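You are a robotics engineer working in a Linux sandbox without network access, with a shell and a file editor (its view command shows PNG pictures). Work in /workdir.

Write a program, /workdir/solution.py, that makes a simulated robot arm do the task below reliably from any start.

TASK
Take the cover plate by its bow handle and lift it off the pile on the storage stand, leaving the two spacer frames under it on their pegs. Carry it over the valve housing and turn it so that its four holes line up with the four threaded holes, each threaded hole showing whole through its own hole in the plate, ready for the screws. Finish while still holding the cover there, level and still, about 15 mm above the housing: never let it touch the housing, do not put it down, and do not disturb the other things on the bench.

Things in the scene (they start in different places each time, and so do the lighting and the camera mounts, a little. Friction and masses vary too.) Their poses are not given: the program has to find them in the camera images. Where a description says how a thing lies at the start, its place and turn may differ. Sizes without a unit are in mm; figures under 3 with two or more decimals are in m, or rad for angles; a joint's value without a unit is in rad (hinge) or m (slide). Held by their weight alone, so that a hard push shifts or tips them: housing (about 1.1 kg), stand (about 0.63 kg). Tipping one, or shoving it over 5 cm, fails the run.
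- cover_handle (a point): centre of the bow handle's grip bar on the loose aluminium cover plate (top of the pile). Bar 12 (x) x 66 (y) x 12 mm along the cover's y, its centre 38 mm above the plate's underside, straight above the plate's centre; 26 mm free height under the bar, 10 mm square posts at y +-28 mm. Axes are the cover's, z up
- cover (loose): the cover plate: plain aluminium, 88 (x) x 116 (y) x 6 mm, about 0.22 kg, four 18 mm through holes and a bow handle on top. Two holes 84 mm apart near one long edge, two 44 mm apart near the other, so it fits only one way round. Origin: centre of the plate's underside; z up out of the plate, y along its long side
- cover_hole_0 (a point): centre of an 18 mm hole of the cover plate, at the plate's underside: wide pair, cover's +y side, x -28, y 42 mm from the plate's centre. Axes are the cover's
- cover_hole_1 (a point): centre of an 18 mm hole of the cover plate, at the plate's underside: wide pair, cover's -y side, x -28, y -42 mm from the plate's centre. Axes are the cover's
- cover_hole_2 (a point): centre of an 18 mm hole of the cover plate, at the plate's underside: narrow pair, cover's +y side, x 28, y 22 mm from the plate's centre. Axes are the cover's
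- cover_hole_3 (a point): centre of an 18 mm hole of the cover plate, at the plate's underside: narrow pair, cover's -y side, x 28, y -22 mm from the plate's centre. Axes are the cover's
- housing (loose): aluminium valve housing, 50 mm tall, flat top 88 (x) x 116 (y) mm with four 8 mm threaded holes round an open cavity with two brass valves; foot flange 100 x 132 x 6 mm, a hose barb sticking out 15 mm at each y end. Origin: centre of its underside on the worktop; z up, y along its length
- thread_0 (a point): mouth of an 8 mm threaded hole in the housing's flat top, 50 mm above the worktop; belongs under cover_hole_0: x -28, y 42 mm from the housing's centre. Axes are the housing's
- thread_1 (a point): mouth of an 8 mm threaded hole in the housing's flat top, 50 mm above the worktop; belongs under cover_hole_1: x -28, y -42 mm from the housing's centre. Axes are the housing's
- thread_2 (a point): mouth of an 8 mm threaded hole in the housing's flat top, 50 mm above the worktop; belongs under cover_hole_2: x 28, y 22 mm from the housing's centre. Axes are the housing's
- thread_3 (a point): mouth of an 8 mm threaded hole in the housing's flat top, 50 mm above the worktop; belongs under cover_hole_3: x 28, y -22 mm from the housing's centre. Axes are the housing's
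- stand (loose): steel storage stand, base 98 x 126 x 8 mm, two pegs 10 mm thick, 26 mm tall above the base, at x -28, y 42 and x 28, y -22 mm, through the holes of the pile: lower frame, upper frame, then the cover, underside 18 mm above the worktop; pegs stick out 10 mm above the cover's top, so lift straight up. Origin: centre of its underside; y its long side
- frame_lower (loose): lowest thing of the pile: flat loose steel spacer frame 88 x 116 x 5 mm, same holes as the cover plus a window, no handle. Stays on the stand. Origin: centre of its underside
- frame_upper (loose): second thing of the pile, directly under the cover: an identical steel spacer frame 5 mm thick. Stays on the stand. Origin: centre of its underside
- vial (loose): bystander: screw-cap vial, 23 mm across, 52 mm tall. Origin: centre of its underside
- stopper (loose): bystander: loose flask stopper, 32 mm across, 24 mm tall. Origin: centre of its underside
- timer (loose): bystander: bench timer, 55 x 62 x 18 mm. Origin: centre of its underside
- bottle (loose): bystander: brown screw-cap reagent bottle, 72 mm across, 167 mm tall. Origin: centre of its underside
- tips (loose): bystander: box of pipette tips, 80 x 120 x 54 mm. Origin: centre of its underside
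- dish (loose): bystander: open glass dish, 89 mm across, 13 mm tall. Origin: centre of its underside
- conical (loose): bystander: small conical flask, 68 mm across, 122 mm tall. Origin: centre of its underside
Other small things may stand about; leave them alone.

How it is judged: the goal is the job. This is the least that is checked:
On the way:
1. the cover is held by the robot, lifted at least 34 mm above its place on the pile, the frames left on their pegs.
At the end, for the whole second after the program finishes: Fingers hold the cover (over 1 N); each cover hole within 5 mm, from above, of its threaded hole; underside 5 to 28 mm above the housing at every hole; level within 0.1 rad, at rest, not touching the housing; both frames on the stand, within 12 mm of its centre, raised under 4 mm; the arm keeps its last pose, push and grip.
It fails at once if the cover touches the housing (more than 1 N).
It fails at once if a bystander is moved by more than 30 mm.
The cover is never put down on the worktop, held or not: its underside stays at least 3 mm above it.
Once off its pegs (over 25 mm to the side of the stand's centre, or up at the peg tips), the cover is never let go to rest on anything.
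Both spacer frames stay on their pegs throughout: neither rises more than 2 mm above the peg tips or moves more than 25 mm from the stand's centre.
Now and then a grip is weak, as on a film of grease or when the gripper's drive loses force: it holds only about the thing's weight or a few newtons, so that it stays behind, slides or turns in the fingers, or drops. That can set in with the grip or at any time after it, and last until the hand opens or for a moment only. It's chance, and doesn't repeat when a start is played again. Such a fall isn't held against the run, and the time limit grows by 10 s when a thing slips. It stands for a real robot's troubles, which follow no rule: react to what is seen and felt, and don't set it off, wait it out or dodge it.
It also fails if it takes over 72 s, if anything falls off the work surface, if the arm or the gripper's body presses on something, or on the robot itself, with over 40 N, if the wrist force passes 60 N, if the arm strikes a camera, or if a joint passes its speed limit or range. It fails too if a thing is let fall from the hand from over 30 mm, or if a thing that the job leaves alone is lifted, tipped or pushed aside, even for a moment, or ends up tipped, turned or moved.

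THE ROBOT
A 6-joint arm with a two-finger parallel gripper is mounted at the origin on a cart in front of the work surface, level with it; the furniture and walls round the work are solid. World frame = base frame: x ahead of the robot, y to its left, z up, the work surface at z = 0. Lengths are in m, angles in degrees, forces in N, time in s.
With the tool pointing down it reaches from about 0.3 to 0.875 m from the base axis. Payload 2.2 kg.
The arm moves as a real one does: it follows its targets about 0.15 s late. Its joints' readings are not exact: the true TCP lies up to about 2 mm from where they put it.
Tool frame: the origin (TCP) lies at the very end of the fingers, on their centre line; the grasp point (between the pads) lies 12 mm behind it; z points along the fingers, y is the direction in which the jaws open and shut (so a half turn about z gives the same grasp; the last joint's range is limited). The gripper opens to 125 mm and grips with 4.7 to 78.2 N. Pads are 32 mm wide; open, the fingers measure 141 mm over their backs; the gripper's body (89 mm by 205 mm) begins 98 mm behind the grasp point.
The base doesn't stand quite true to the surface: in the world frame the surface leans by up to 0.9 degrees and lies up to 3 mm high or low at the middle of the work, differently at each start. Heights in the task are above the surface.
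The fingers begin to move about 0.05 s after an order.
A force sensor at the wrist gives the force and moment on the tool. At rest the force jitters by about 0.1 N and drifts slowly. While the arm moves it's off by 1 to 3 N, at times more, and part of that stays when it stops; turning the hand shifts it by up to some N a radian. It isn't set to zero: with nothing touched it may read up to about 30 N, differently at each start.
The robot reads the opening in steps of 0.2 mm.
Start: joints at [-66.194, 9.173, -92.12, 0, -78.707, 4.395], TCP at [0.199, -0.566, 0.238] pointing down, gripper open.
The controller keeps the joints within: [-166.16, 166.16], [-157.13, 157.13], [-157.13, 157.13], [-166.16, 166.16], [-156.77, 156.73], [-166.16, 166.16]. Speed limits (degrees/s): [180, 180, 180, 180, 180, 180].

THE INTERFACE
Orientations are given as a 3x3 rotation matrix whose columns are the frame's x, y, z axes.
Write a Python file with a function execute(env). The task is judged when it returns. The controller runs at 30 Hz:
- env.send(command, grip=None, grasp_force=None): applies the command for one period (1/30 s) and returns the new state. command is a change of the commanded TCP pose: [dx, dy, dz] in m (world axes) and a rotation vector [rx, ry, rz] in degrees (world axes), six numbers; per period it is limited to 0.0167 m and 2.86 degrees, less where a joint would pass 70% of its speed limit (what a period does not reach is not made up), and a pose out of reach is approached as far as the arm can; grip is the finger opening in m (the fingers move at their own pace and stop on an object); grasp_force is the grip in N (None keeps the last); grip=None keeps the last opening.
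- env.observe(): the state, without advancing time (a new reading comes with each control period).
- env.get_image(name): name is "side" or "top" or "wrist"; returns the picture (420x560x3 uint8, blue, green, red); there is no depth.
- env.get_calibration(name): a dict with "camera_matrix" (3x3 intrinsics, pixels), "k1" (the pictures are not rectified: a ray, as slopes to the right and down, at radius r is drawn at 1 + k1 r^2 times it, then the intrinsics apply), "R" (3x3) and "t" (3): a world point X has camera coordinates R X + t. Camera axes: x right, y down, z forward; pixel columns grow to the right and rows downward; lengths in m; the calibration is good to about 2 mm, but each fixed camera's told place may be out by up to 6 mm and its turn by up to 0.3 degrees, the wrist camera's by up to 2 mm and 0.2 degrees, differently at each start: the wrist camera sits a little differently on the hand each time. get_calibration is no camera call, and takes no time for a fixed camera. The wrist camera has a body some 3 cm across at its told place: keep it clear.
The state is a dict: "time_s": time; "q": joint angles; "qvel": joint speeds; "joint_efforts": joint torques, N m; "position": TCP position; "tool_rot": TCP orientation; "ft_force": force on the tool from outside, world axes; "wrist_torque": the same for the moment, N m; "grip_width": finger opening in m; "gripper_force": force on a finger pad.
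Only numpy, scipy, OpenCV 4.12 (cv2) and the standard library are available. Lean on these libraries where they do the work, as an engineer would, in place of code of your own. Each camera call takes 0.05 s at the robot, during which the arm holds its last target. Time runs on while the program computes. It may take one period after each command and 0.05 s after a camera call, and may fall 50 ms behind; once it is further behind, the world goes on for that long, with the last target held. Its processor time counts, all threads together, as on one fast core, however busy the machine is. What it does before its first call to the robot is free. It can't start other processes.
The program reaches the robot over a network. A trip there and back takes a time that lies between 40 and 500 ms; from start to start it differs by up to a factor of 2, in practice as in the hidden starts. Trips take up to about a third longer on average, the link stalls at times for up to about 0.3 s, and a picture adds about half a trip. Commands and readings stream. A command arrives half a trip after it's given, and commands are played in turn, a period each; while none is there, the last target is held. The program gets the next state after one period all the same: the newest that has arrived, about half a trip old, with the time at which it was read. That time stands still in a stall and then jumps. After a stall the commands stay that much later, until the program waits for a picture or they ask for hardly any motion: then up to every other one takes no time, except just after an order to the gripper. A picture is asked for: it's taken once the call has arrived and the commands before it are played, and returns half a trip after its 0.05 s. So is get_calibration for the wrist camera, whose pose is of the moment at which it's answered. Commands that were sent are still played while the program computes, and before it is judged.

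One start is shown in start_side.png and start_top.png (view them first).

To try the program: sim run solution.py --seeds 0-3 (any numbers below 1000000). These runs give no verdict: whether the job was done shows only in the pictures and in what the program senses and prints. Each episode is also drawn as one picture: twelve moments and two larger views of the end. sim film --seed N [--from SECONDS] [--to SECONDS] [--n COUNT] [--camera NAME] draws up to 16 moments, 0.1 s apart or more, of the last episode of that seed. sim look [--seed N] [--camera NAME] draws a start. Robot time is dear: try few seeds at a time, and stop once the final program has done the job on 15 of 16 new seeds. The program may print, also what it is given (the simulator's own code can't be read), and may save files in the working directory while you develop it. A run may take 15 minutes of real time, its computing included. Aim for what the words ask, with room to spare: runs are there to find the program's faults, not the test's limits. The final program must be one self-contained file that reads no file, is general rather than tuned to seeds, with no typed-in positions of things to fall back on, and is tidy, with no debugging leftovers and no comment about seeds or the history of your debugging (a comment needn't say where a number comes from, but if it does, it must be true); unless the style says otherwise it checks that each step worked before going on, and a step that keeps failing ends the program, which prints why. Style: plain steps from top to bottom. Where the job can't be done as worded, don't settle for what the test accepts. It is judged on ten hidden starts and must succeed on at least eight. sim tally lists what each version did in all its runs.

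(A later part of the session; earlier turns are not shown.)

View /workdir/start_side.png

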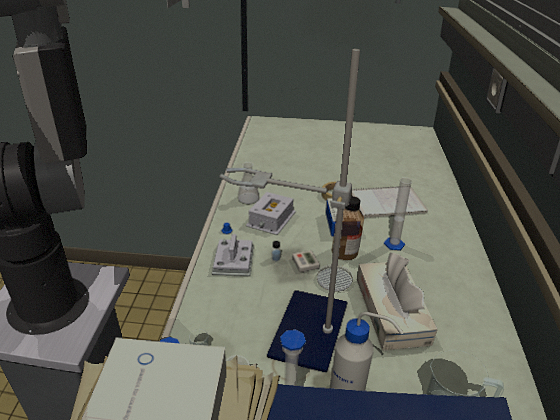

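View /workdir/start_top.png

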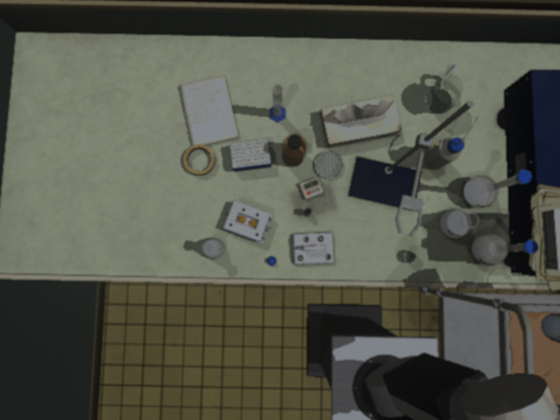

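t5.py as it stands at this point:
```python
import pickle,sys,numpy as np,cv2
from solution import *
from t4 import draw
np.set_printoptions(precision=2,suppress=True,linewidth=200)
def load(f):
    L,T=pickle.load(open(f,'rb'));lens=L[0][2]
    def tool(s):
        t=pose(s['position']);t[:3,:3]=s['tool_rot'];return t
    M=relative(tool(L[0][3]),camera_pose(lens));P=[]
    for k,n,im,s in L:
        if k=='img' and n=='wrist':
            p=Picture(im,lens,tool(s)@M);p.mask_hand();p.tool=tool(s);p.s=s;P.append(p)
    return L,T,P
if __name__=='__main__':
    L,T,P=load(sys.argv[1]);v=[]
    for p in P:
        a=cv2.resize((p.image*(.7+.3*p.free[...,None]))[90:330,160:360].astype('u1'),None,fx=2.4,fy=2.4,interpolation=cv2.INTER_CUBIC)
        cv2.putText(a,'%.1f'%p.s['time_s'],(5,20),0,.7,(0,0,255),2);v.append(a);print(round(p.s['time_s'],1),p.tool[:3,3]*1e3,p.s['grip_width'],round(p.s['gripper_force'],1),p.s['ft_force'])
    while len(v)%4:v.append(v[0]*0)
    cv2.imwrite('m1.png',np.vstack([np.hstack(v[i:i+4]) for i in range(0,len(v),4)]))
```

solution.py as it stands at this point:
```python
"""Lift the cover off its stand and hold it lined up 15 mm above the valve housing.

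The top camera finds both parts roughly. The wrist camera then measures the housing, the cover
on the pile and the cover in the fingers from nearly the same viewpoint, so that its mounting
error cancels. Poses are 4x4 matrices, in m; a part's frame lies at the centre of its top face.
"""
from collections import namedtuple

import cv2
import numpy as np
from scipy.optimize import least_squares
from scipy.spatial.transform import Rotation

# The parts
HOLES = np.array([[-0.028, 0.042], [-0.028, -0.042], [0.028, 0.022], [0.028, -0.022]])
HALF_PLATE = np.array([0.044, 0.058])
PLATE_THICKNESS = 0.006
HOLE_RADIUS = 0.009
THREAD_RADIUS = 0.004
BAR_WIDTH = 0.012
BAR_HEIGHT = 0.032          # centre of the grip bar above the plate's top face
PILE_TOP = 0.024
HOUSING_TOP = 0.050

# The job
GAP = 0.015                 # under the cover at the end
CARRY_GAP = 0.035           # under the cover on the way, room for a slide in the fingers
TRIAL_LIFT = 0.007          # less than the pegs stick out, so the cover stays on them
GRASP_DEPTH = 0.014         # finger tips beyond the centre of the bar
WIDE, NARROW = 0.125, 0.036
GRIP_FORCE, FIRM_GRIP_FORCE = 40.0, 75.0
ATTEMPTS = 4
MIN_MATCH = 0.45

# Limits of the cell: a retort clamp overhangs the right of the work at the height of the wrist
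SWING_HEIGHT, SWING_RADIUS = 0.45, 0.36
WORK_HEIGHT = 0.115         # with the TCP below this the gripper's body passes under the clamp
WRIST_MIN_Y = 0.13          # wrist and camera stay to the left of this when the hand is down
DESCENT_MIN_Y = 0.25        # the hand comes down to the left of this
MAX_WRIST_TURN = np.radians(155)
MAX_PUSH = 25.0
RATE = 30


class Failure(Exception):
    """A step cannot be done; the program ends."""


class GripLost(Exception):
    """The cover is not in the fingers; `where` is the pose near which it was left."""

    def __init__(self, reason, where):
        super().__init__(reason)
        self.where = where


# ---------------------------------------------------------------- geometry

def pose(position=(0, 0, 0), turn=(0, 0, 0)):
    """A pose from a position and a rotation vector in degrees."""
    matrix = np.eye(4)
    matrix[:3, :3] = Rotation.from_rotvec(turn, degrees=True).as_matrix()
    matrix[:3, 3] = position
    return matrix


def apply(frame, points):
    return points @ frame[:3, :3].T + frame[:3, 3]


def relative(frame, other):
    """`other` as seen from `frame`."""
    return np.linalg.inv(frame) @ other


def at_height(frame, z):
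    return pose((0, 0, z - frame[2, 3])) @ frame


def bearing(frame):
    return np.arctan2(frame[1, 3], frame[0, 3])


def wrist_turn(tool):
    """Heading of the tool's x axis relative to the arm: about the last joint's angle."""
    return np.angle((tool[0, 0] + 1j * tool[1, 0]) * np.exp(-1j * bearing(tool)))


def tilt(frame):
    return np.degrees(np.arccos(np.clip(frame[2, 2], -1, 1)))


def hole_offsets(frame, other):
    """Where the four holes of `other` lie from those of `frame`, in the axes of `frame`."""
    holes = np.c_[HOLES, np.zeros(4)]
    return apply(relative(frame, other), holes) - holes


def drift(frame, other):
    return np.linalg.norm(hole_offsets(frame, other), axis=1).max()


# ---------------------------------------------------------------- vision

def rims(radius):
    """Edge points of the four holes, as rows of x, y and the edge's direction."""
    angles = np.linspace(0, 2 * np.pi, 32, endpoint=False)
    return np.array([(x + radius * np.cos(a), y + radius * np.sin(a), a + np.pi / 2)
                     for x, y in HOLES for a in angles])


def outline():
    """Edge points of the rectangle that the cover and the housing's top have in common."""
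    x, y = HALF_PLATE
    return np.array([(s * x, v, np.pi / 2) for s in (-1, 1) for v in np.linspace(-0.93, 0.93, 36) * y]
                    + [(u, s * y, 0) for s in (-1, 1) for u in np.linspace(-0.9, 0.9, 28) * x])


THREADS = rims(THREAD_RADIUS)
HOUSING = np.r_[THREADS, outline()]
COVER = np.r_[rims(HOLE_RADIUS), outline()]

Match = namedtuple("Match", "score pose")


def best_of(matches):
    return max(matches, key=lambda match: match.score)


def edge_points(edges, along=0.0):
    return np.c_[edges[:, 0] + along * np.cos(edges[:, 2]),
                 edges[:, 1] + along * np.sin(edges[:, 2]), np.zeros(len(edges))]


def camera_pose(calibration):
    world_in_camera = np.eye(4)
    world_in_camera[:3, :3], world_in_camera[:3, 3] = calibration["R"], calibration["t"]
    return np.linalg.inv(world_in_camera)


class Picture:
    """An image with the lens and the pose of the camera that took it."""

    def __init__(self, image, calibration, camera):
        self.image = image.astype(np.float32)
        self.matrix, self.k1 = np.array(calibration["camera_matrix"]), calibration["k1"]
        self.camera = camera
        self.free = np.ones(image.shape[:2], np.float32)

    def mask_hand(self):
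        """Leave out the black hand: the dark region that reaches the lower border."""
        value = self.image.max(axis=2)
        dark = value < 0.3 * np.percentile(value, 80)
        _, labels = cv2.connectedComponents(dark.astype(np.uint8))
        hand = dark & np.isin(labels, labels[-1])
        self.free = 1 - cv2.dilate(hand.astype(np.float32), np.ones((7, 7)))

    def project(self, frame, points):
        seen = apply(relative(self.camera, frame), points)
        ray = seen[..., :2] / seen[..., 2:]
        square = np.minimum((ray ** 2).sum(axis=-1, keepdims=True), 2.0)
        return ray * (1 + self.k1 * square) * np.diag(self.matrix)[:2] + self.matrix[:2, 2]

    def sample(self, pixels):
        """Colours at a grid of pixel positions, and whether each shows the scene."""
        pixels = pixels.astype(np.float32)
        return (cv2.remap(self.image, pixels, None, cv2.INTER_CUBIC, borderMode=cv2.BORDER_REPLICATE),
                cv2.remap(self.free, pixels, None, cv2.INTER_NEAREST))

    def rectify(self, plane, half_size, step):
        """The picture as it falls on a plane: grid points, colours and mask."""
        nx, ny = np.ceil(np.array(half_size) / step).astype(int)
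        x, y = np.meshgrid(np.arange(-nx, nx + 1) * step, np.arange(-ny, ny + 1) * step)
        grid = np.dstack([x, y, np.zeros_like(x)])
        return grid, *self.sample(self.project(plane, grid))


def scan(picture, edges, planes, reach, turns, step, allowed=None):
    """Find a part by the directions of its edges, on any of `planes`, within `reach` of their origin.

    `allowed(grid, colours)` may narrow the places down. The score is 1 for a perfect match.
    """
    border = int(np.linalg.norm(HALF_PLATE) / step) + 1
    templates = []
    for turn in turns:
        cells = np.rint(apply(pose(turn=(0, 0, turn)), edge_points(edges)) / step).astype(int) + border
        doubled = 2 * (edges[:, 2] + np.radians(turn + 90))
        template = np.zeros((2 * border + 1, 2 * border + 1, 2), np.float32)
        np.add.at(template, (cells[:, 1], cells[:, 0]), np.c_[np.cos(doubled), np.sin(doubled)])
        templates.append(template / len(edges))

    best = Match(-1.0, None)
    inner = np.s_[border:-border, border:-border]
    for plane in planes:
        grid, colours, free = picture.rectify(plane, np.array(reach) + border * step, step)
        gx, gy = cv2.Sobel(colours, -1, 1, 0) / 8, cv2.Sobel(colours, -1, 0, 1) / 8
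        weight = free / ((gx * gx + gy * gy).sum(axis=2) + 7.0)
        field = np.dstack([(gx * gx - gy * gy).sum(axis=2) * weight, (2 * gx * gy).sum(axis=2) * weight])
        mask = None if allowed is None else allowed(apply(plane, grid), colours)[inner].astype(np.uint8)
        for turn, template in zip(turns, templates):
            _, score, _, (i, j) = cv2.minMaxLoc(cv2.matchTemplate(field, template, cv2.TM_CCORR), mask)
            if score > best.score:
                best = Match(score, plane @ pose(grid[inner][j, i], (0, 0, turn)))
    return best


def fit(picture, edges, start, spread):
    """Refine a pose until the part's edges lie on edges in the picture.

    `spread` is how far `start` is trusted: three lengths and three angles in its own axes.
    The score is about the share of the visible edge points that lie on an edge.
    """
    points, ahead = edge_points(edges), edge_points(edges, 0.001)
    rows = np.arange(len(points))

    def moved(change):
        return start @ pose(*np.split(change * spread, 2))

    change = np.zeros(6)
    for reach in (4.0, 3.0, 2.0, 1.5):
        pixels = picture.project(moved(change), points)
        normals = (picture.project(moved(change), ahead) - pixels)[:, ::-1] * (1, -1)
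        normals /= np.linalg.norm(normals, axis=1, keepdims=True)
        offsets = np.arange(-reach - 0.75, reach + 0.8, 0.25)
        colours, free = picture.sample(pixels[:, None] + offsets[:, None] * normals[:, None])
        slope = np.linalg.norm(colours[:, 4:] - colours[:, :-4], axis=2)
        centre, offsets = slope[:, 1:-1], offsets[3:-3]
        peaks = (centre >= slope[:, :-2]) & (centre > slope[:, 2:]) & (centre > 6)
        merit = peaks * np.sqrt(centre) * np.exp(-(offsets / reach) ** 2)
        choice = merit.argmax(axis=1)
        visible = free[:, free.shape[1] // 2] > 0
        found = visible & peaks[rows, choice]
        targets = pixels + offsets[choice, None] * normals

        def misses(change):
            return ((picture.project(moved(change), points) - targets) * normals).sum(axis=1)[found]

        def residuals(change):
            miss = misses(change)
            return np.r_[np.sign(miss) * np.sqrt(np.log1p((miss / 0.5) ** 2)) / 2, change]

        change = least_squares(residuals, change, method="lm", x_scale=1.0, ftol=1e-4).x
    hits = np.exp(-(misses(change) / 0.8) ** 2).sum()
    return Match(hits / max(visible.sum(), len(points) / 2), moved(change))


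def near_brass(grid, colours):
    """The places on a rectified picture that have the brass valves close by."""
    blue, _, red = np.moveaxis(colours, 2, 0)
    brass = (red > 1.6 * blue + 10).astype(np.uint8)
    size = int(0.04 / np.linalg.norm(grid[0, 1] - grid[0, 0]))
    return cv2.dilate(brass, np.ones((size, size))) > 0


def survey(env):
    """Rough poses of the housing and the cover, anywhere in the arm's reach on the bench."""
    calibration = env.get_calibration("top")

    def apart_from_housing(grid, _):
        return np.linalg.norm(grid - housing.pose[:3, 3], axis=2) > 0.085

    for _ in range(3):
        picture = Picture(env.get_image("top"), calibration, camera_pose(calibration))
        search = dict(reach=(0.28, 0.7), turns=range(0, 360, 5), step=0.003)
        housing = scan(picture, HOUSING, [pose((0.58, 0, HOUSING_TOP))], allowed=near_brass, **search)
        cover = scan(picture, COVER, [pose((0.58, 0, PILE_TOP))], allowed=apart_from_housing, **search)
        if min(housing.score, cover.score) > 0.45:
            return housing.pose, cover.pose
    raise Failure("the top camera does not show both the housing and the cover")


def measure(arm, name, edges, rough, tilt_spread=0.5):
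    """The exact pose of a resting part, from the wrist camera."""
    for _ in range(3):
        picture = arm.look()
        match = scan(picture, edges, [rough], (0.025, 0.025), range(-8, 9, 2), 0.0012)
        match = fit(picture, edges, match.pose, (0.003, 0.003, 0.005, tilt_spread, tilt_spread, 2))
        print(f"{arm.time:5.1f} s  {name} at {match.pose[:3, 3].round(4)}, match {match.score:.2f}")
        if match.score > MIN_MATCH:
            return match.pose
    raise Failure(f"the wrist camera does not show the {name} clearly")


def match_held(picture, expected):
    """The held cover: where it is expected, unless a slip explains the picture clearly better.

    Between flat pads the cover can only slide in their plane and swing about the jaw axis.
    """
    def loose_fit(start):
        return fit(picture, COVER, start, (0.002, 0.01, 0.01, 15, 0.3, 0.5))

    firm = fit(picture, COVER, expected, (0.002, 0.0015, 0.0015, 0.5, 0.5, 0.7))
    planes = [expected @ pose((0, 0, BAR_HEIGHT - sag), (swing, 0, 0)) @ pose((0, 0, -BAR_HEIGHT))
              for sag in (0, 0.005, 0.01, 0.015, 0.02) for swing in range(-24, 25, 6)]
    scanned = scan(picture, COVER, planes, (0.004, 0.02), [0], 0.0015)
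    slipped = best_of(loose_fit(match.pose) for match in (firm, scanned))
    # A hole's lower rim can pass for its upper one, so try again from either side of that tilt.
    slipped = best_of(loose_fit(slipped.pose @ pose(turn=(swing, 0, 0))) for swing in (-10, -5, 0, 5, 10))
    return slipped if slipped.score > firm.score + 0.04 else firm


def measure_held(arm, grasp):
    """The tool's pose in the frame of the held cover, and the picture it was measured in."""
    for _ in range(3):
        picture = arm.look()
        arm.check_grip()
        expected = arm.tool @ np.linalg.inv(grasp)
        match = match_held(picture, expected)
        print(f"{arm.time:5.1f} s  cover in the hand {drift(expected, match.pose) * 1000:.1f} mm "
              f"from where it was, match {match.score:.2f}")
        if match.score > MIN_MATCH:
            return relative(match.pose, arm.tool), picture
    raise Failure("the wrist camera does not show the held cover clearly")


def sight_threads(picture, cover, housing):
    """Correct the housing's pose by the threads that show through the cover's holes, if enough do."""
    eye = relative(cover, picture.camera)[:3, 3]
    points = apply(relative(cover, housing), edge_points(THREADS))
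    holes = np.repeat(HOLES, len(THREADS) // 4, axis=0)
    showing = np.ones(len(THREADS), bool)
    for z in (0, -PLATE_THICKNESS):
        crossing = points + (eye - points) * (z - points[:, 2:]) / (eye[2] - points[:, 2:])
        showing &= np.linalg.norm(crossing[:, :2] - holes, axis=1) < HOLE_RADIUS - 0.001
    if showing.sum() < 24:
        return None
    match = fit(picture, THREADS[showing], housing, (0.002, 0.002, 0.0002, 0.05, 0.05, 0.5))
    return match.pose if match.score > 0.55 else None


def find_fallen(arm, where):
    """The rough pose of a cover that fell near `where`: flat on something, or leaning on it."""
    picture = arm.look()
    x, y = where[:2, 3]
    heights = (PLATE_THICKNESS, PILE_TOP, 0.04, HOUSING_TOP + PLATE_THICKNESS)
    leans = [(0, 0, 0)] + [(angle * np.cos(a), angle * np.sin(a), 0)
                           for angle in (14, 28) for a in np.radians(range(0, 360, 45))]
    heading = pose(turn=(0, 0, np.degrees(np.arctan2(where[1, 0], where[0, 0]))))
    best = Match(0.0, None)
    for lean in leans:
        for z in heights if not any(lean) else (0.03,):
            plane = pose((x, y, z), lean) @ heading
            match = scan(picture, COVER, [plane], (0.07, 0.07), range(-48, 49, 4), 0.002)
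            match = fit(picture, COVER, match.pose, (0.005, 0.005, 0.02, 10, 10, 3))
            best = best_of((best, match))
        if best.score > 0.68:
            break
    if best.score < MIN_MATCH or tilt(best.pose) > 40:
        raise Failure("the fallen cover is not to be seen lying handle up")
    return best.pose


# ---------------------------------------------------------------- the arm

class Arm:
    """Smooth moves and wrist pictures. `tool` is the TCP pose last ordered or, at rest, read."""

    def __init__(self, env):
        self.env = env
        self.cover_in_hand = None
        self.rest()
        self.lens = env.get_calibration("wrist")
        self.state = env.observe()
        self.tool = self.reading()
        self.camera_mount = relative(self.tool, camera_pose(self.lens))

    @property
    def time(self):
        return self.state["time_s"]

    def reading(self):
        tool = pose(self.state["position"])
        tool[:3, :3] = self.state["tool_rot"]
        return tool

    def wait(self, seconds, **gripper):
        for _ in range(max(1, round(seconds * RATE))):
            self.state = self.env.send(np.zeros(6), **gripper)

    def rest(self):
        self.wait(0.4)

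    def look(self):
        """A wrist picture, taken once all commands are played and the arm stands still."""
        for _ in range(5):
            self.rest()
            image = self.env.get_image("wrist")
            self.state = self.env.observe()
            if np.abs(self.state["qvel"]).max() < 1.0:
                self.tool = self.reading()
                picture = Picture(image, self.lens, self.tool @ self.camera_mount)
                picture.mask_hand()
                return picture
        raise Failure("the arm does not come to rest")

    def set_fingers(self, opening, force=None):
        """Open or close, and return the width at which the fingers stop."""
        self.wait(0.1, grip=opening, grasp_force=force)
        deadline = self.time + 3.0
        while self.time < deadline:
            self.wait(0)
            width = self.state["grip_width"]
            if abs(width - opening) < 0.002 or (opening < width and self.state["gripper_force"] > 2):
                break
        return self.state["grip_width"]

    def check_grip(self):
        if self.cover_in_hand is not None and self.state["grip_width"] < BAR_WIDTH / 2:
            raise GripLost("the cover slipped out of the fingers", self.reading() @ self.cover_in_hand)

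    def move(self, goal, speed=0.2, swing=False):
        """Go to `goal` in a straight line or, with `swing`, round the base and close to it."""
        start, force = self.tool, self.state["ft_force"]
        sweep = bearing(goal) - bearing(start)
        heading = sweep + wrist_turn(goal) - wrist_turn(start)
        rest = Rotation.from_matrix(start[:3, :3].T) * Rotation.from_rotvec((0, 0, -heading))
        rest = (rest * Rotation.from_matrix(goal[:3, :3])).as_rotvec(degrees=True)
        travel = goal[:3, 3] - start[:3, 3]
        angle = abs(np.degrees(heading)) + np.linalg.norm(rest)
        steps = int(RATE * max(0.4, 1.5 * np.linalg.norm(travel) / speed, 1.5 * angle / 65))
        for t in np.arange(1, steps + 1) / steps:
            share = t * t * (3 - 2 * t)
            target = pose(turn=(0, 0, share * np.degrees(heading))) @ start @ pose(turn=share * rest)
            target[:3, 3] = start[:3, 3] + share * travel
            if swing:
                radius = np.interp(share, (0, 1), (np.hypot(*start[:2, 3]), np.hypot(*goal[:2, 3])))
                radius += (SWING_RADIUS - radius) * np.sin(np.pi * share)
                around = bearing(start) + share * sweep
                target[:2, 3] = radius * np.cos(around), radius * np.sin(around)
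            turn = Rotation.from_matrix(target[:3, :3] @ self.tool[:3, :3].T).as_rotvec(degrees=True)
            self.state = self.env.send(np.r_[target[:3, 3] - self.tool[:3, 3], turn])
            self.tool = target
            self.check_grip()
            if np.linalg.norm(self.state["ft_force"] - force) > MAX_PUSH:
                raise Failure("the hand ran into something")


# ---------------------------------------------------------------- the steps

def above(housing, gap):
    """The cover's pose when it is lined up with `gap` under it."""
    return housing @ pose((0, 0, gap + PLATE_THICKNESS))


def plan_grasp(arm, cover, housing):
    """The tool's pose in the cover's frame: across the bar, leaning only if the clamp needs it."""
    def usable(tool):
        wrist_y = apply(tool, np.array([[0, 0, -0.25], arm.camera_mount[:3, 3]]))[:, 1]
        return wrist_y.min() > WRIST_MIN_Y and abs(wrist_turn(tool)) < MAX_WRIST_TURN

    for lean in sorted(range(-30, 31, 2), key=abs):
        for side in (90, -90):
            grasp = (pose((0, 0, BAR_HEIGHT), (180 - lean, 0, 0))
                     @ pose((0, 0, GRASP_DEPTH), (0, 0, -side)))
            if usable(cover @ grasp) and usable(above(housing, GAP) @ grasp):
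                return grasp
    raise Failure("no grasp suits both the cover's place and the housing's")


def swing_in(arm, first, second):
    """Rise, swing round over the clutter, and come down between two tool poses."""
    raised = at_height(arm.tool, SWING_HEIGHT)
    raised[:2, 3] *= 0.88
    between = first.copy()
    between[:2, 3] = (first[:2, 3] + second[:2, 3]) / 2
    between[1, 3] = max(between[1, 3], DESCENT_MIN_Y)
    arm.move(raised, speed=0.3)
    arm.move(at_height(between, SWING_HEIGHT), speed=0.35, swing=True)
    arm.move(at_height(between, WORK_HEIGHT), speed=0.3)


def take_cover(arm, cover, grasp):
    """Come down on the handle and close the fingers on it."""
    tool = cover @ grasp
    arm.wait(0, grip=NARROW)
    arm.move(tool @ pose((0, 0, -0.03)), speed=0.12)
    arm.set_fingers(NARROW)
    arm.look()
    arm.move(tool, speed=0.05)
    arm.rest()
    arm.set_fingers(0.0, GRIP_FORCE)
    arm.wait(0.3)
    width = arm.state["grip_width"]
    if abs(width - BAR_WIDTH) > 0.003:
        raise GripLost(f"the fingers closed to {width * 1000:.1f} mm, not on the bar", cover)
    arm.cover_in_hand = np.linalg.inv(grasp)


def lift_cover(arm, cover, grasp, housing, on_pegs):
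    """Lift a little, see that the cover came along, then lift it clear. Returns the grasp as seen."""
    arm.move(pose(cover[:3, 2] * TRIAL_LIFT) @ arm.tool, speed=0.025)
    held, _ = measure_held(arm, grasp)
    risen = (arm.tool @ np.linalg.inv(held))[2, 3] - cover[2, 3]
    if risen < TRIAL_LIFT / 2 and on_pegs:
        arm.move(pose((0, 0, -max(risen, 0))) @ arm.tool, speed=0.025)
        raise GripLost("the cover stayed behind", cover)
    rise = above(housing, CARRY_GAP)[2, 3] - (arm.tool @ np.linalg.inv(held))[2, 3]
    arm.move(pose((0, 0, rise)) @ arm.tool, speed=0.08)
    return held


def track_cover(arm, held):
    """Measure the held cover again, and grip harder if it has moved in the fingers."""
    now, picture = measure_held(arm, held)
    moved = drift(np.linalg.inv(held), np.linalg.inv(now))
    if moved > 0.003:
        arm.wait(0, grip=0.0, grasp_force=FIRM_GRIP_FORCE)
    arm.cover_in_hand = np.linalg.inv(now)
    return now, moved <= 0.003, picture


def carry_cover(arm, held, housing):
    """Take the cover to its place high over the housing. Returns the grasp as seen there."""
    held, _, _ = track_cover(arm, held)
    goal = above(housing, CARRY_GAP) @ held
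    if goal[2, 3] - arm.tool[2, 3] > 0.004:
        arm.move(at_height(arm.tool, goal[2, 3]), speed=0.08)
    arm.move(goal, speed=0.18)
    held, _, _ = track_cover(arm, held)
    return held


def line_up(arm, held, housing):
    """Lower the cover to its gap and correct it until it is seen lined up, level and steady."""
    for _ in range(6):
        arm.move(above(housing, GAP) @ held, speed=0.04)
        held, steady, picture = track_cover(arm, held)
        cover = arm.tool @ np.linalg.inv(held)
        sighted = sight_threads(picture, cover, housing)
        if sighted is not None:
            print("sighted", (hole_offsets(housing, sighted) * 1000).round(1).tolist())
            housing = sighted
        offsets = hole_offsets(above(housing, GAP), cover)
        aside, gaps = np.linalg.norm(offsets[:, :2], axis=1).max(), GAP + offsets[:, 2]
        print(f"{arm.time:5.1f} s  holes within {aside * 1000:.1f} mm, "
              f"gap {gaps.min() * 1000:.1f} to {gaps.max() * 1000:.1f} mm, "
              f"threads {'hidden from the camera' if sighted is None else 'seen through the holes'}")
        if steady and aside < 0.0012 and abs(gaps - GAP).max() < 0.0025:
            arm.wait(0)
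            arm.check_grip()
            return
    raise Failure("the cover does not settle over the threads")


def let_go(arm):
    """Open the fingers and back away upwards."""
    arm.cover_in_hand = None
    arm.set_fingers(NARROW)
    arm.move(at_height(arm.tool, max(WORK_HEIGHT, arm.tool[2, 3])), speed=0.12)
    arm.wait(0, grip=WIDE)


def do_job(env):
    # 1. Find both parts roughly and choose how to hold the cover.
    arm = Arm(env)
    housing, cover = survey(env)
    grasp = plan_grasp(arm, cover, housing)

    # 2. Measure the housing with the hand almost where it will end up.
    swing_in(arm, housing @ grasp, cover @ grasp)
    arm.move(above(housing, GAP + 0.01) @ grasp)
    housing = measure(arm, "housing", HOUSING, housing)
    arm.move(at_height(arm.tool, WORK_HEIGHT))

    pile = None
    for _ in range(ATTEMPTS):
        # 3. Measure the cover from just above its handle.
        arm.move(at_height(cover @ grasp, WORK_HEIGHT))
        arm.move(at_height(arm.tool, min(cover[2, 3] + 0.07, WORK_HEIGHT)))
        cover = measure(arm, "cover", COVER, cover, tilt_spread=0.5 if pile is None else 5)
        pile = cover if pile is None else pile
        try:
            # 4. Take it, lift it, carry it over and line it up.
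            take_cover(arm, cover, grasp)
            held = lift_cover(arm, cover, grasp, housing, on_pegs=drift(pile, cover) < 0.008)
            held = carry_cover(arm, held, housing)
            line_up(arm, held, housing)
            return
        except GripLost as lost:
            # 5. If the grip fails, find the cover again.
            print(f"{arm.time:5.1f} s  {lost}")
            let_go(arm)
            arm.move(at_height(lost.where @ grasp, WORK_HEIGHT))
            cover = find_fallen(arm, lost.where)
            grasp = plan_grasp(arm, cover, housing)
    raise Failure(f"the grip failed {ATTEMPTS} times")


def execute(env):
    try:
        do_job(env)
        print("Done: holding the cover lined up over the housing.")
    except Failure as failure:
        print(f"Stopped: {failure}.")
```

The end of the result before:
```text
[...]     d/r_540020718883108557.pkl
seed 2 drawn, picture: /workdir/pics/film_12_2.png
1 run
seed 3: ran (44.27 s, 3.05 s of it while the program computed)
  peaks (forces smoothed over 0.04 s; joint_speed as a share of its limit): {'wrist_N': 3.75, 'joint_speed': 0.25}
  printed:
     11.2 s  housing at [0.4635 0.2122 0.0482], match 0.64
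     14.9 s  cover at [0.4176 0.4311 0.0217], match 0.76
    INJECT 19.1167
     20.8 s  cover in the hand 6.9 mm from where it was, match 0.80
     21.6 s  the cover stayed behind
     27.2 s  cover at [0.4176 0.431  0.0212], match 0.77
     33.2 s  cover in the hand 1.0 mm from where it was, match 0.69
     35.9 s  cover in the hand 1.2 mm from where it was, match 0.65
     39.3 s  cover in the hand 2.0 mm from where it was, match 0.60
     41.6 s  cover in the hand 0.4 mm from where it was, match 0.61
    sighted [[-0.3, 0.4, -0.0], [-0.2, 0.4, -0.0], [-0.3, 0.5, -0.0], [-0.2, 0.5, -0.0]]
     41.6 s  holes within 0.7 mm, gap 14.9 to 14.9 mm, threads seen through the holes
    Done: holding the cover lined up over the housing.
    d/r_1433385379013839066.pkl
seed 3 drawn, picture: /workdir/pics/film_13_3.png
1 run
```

```bash
cd /workdir; python3 -c "
from t5 import *
L,T,P=load('d/r_9002974277023933428.pkl');a=P[-1].image
for c,g,f,s in T[::2]:
    if 23<s['time_s']<25.6:print(round(s['time_s'],2),g,s['position']*1e3,round(s['grip_width']*1e3,1),round(s['gripper_force'],1),s['ft_force'])
L2,T,P=load('d/r_540020718883108557.pkl')
cv2.imwrite('m2.png',np.vstack([np.hstack([a,P[-2].image,L[-1][2]]),np.hstack([P[5].image,P[6].image,P[8].image])]))"; python3 t5.py d/r_1433385379013839066.pkl >/dev/null
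```

View /workdir/m2.png

View /workdir/m1.png

```text
23.03 None [462.39 373.8  112.62] 11.8 40.0 [-2.69  1.49 -5.37]
23.08 None [462.46 373.8  112.92] 11.8 40.0 [-3.    2.05 -5.69]
23.15 None [463.21 372.97 113.77] 11.8 40.0 [-2.62  2.32 -4.95]
23.2 None [463.45 370.68 114.1 ] 11.8 40.0 [-1.85  1.82 -4.63]
23.26 None [463.29 367.66 113.72] 11.8 40.0 [-2.76  0.9  -5.07]
23.32 None [463.08 365.44 113.15] 11.8 40.0 [-3.97  2.65 -5.03]
23.44 0.02 [464.15 356.41 112.94] 11.8 40.0 [-3.25  1.78 -5.43]
23.49 None [464.63 350.94 112.91] 11.8 40.0 [-2.96  0.2  -6.4 ]
23.56 None [465.65 342.5  113.06] 11.8 40.0 [-4.04  1.99 -5.4 ]
23.61 None [466.51 335.47 113.15] 11.8 40.0 [-3.61  1.21 -4.3 ]
23.66 None [467.36 327.95 113.24] 11.8 40.0 [-4.6   1.07 -4.73]
23.73 None [468.61 317.22 113.34] 11.8 40.0 [-5.33  0.87 -5.74]
23.82 None [470.63 300.13 113.5 ] 11.8 40.0 [-3.03  0.3  -5.47]
23.88 None [471.87 289.77 113.59] 11.8 40.0 [-3.89  1.98 -5.5 ]
23.92 None [472.6  283.79 113.68] 12.8 0.0 [-4.73 -0.19 -3.34]
23.98 None [474.48 272.03 114.26] 18.1 0.0 [-2.73  2.32 -2.23]
24.08 None [476.67 254.34 114.48] 18.7 0.0 [-4.91  0.69 -3.14]
24.15 None [478.01 242.87 114.57] 7.5 0.0 [-5.16  0.61 -2.23]
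24.21 None [479.17 233.29 114.64] 2.2 0.0 [-5.07 -0.41 -1.86]
24.27 None [480.39 223.01 114.68] 0.6 0.0 [-3.56 -0.62 -1.7 ]
24.38 None [481.85 209.5  114.73] 0.4 0.0 [-4.67 -0.69 -3.2 ]
24.43 None [482.51 203.62 114.73] 0.4 0.0 [-4.3  -1.15 -3.5 ]
24.48 None [483.14 197.69 114.74] 0.4 0.0 [-3.96 -0.34 -3.17]
25.27 0.036 [483.46 185.71 112.95] 0.4 0.0 [-5.16 -0.09 -2.84]
25.34 0.036 [483.5  185.59 112.89] 0.4 0.0 [-5.17 -0.05 -3.04]
25.38 None [483.47 185.55 112.86] 0.4 0.0 [-5.37  0.03 -3.1 ]
25.43 None [483.5  185.5  112.84] 0.4 0.0 [-5.34  0.1  -2.82]
25.49 None [483.5  185.52 112.82] 0.4 0.0 [-5.21 -0.08 -3.11]
25.59 None [483.48 185.46 112.79] 0.4 0.0 [-5.3   0.05 -2.93]
[ WARN:0@1.046] global loadsave.cpp:1063 imwrite_ Unsupported depth image for selected encoder is fallbacked to CV_8U.
```

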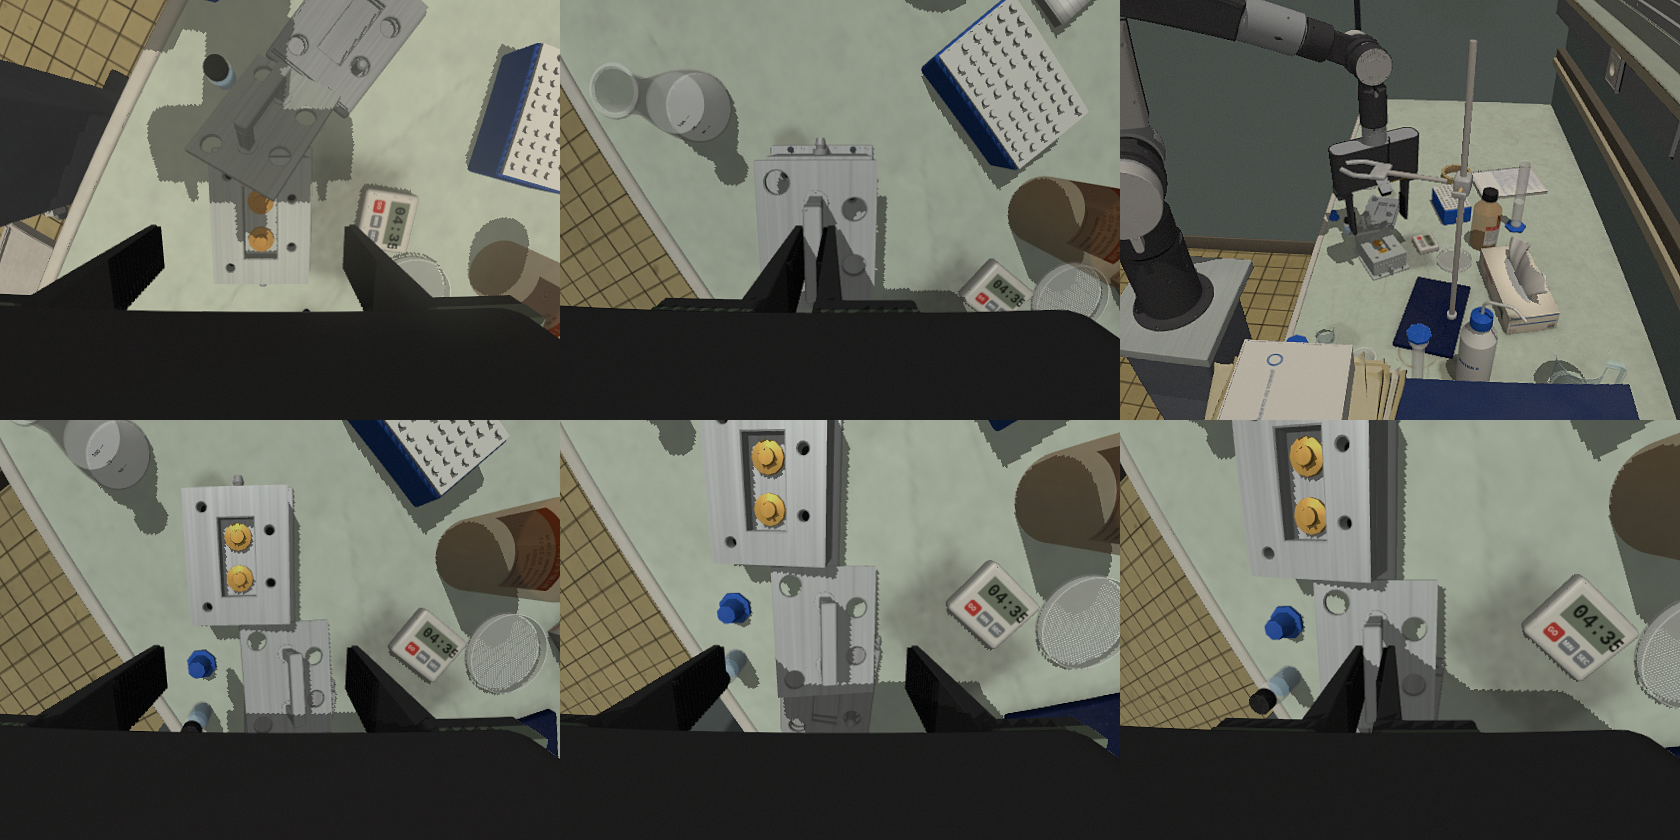

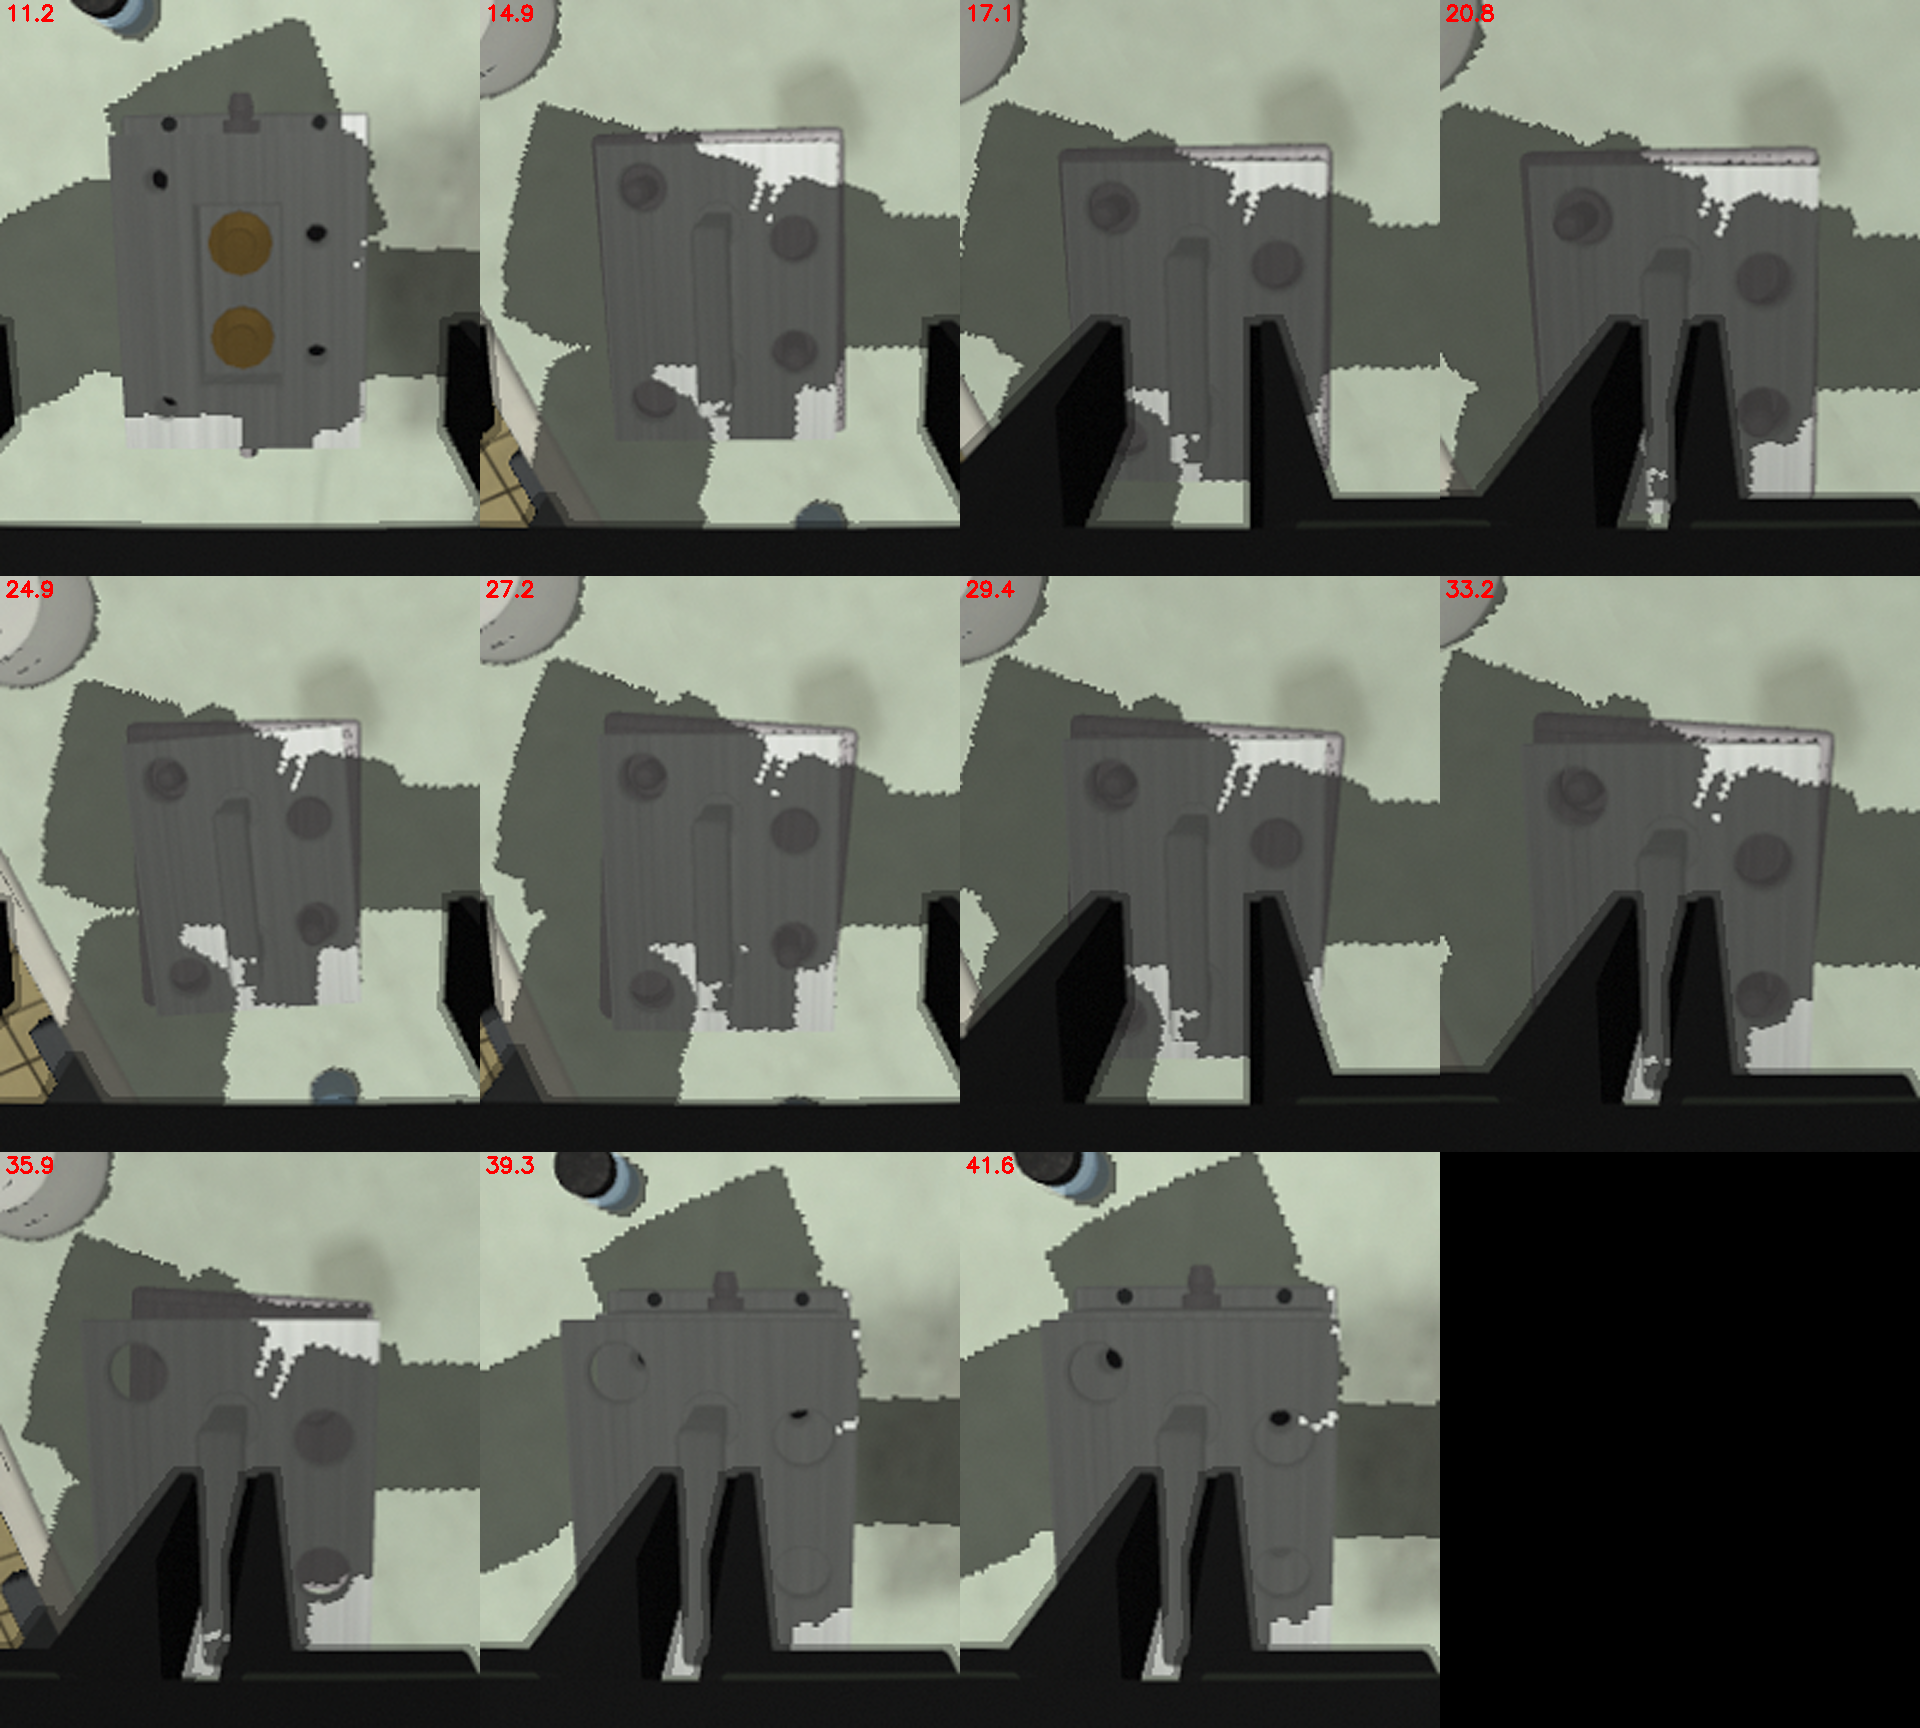

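```bash
cd /workdir; python3 - <<'E'
s=open('solution.py').read()
s=s.replace("(centre > 6)","(centre > 4)")
s=s.replace('''    def wait(self, seconds, **gripper):
        for _ in range(max(1, round(seconds * RATE))):
            self.state = self.env.send(np.zeros(6), **gripper)
''','''    def take_state(self, state):
        """Keep a new state, and with it watch that the bar is still between the fingers."""
        self.state = state
        if self.holding:
            if state["grip_width"] < BAR_WIDTH / 2:
                raise GripLost("the cover slipped out of the fingers")
            if state["gripper_force"] > 0.5:
                self.last_held_at = self.reading()

    def wait(self, seconds, **gripper):
        for _ in range(max(1, round(seconds * RATE))):
            self.take_state(self.env.send(np.zeros(6), **gripper))
''')
a=s.index("    def check_grip");b=s.index("    def move(")
s=s[:a]+s[b:]
s=s.replace("""        self.cover_in_hand = None
        self.rest()""","""        self.holding = False
        self.last_held_at = None
        self.rest()""")
s=s.replace("""            image = self.env.get_image("wrist")
            self.state = self.env.observe()""","""            image = self.env.get_image("wrist")
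            self.take_state(self.env.observe())""")
s=s.replace("self.state = self.env.send(np.r_[target[:3, 3] - self.tool[:3, 3], turn])\n            self.tool = target\n            self.check_grip()\n",
"shift, self.tool = target[:3, 3] - self.tool[:3, 3], target\n            self.take_state(self.env.send(np.r_[shift, turn]))\n")
s=s.replace("        arm.check_grip()\n        expected","        expected").replace("            arm.wait(0)\n            arm.check_grip()\n","            arm.wait(0.1)\n")
a=s.index("class GripLost");b=s.index("# ---------------------------------------------------------------- geometry")
s=s[:a]+'''class GripLost(Exception):
    """The cover is not in the fingers and has to be taken again."""


'''+s[b:]
s=s.replace('not on the bar", cover)','not on the bar")').replace('stayed behind", cover)','stayed behind")')
s=s.replace("    arm.cover_in_hand = np.linalg.inv(grasp)\n","    arm.holding = True\n").replace("    arm.cover_in_hand = np.linalg.inv(now)\n","").replace("arm.cover_in_hand = None","arm.holding = False")
s=s.replace("    width = arm.state[\"grip_width\"]\n    if abs(width - BAR","    arm.last_held_at = tool\n    width = arm.state[\"grip_width\"]\n    if abs(width - BAR")
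s=s.replace("""            arm.move(at_height(lost.where @ grasp, WORK_HEIGHT))
            cover = find_fallen(arm, lost.where)""","""            arm.move(at_height(arm.last_held_at, WORK_HEIGHT))
            cover = find_fallen(arm.look(), arm.last_held_at @ np.linalg.inv(grasp))""")
s=s.replace("def find_fallen(arm, where):","def find_fallen(picture, where):").replace('''leaning on it."""
    picture = arm.look()
''','''leaning on it."""
''')
open('solution.py','w').write(s)
E
cat > t8.py <<'E'
from t5 import *
import time,solution
ims=[]
of=solution.fit
def f(*a):
    m=of(*a);S.append(round(m.score,2));return m
solution.fit=f
for fn,i in(('d/r_9002974277023933428.pkl',-1),('d/r_540020718883108557.pkl',5),('d/r_1433385379013839066.pkl',4)):
    L,T,P=load(fn);p=P[i]
    s=[t[3] for t in T if t[3]['gripper_force']>.5 and t[3]['time_s']<p.s['time_s']][-1]
    t=pose(s['position']);t[:3,:3]=s['tool_rot'];w=t@np.linalg.inv(pose((0,0,BAR_HEIGHT),(180,0,0))@pose((0,0,GRASP_DEPTH),(0,0,-90)))
    S=[];t0=time.time();c=find_fallen(p,w);print(w[:3,3]*1e3,c[:3,3]*1e3,tilt(c),time.time()-t0,np.array(S));ims.append(draw(p,COVER,c))
cv2.imwrite('m1.png',np.hstack(ims))
L,T,P=load('d/r_1433385379013839066.pkl')
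for c,g,f,s in T[::3]:
    if 18.3<s['time_s']<23:print(round(s['time_s'],2),g,s['position']*1e3,round(s['grip_width']*1e3,1),round(s['gripper_force'],1),s['ft_force'])
E
python3 t8.py
```

View /workdir/m1.png

```text
[471.91 289.79  95.59] [442.33 262.49  38.65] 25.972175856173127 2.461091995239258 [0.41 0.47 0.52 0.33 0.46 0.46 0.51 0.53 0.56 0.57 0.48 0.38 0.34 0.35 0.43 0.43 0.69]
[441.71 280.13  92.66] [456.22 279.86  21.82] 9.553983566109364 0.6352169513702393 [0.72 0.74 0.67 0.57]
[418.06 432.06  95.03] [417.74 430.93  21.51] 0.6730799588290534 0.6347548961639404 [0.82 0.82 0.55 0.34]
18.43 0.0 [417.63 431.12  45.02] 36.1 0.0 [ 0.53 -1.03  0.01]
18.54 None [417.65 431.09  41.48] 36.1 0.0 [ 1.26 -1.02  0.03]
18.64 None [417.7  431.14  40.26] 36.1 0.0 [ 0.99 -1.19  0.04]
18.75 None [417.93 431.45  40.23] 36.1 0.0 [ 1.03 -1.07  0.1 ]
18.83 None [417.99 431.46  40.21] 36.1 0.0 [ 1.3  -1.16  0.11]
18.92 None [417.96 431.46  40.19] 34.9 0.0 [ 1.04 -1.15  0.36]
19.01 None [417.97 431.52  40.22] 16.9 0.0 [ 1.1  -1.09  0.15]
19.08 None [418.15 431.68  40.22] 11.8 40.0 [ 0.08 -0.15  1.67]
19.23 None [418.22 431.57  40.22] 11.8 40.0 [ 1.01 -1.1   1.38]
19.32 None [418.22 431.56  40.22] 11.8 40.0 [ 1.16 -1.06  1.79]
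19.43 None [418.24 431.57  40.22] 11.8 40.0 [ 1.1  -1.15  2.29]
19.53 None [418.22 431.57  40.21] 11.8 40.0 [ 0.98 -1.07  2.69]
19.62 None [418.23 431.55  40.21] 11.8 40.0 [ 0.98 -0.91  2.98]
19.7 None [418.2  431.58  40.19] 12.4 0.0 [ 1.64 -0.92  1.06]
19.78 None [417.49 430.8   39.29] 13.8 0.0 [ 1.2  -2.11  0.06]
19.88 None [417.45 430.79  39.2 ] 14.0 0.0 [ 1.09 -1.02  0.23]
19.98 None [417.43 430.7   39.13] 14.0 0.0 [ 0.93 -1.02  0.31]
20.12 None [417.27 430.51  39.6 ] 14.0 0.0 [ 1.15 -1.16 -0.2 ]
21.27 None [417.76 431.28  46.83] 14.0 0.0 [ 1.02 -0.98 -0.23]
21.38 None [417.77 431.28  46.87] 14.0 0.0 [ 1.04 -1.24  0.04]
21.46 None [417.81 431.38  46.98] 14.0 0.0 [ 1.12 -1.14  0.33]
21.56 None [417.81 431.31  46.98] 14.0 0.0 [ 1.05 -1.05  0.08]
21.68 0.036 [417.83 431.38  47.01] 14.0 0.0 [ 0.99 -1.16  0.14]
21.77 None [417.81 431.35  46.99] 14.0 0.0 [ 1.01 -1.16  0.08]
21.88 None [417.82 431.34  46.99] 14.0 0.0 [ 1.3  -1.11  0.17]
21.98 None [417.82 431.35  46.99] 14.0 0.0 [ 1.12 -1.21  0.21]
22.07 None [417.83 431.35  47.  ] 14.0 0.0 [ 1.05 -1.26  0.05]
22.18 None [417.8  431.33  46.98] 14.0 0.0 [ 1.09 -1.16  0.29]
22.28 None [417.82 431.37  47.01] 18.5 0.0 [ 1.05 -1.03  0.24]
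22.38 None [417.79 431.35  46.98] 33.3 0.0 [ 0.94 -1.11  0.21]
22.48 None [417.81 431.34  46.99] 35.7 0.0 [ 1.02 -1.24  0.33]
22.51 None [417.79 431.33  46.98] 35.9 0.0 [ 0.97 -1.09  0.28]
22.61 None [417.8  431.38  46.97] 36.1 0.0 [ 1.16 -1.34  0.27]
22.74 None [417.7  431.19  46.67] 36.1 0.0 [ 1.43 -1.13  0.29]
22.84 None [417.8  431.35  46.62] 36.1 0.0 [ 1.27 -1.09  0.16]
22.93 None [417.84 431.37  46.59] 36.1 0.0 [ 1.24 -1.22  0.17]
```

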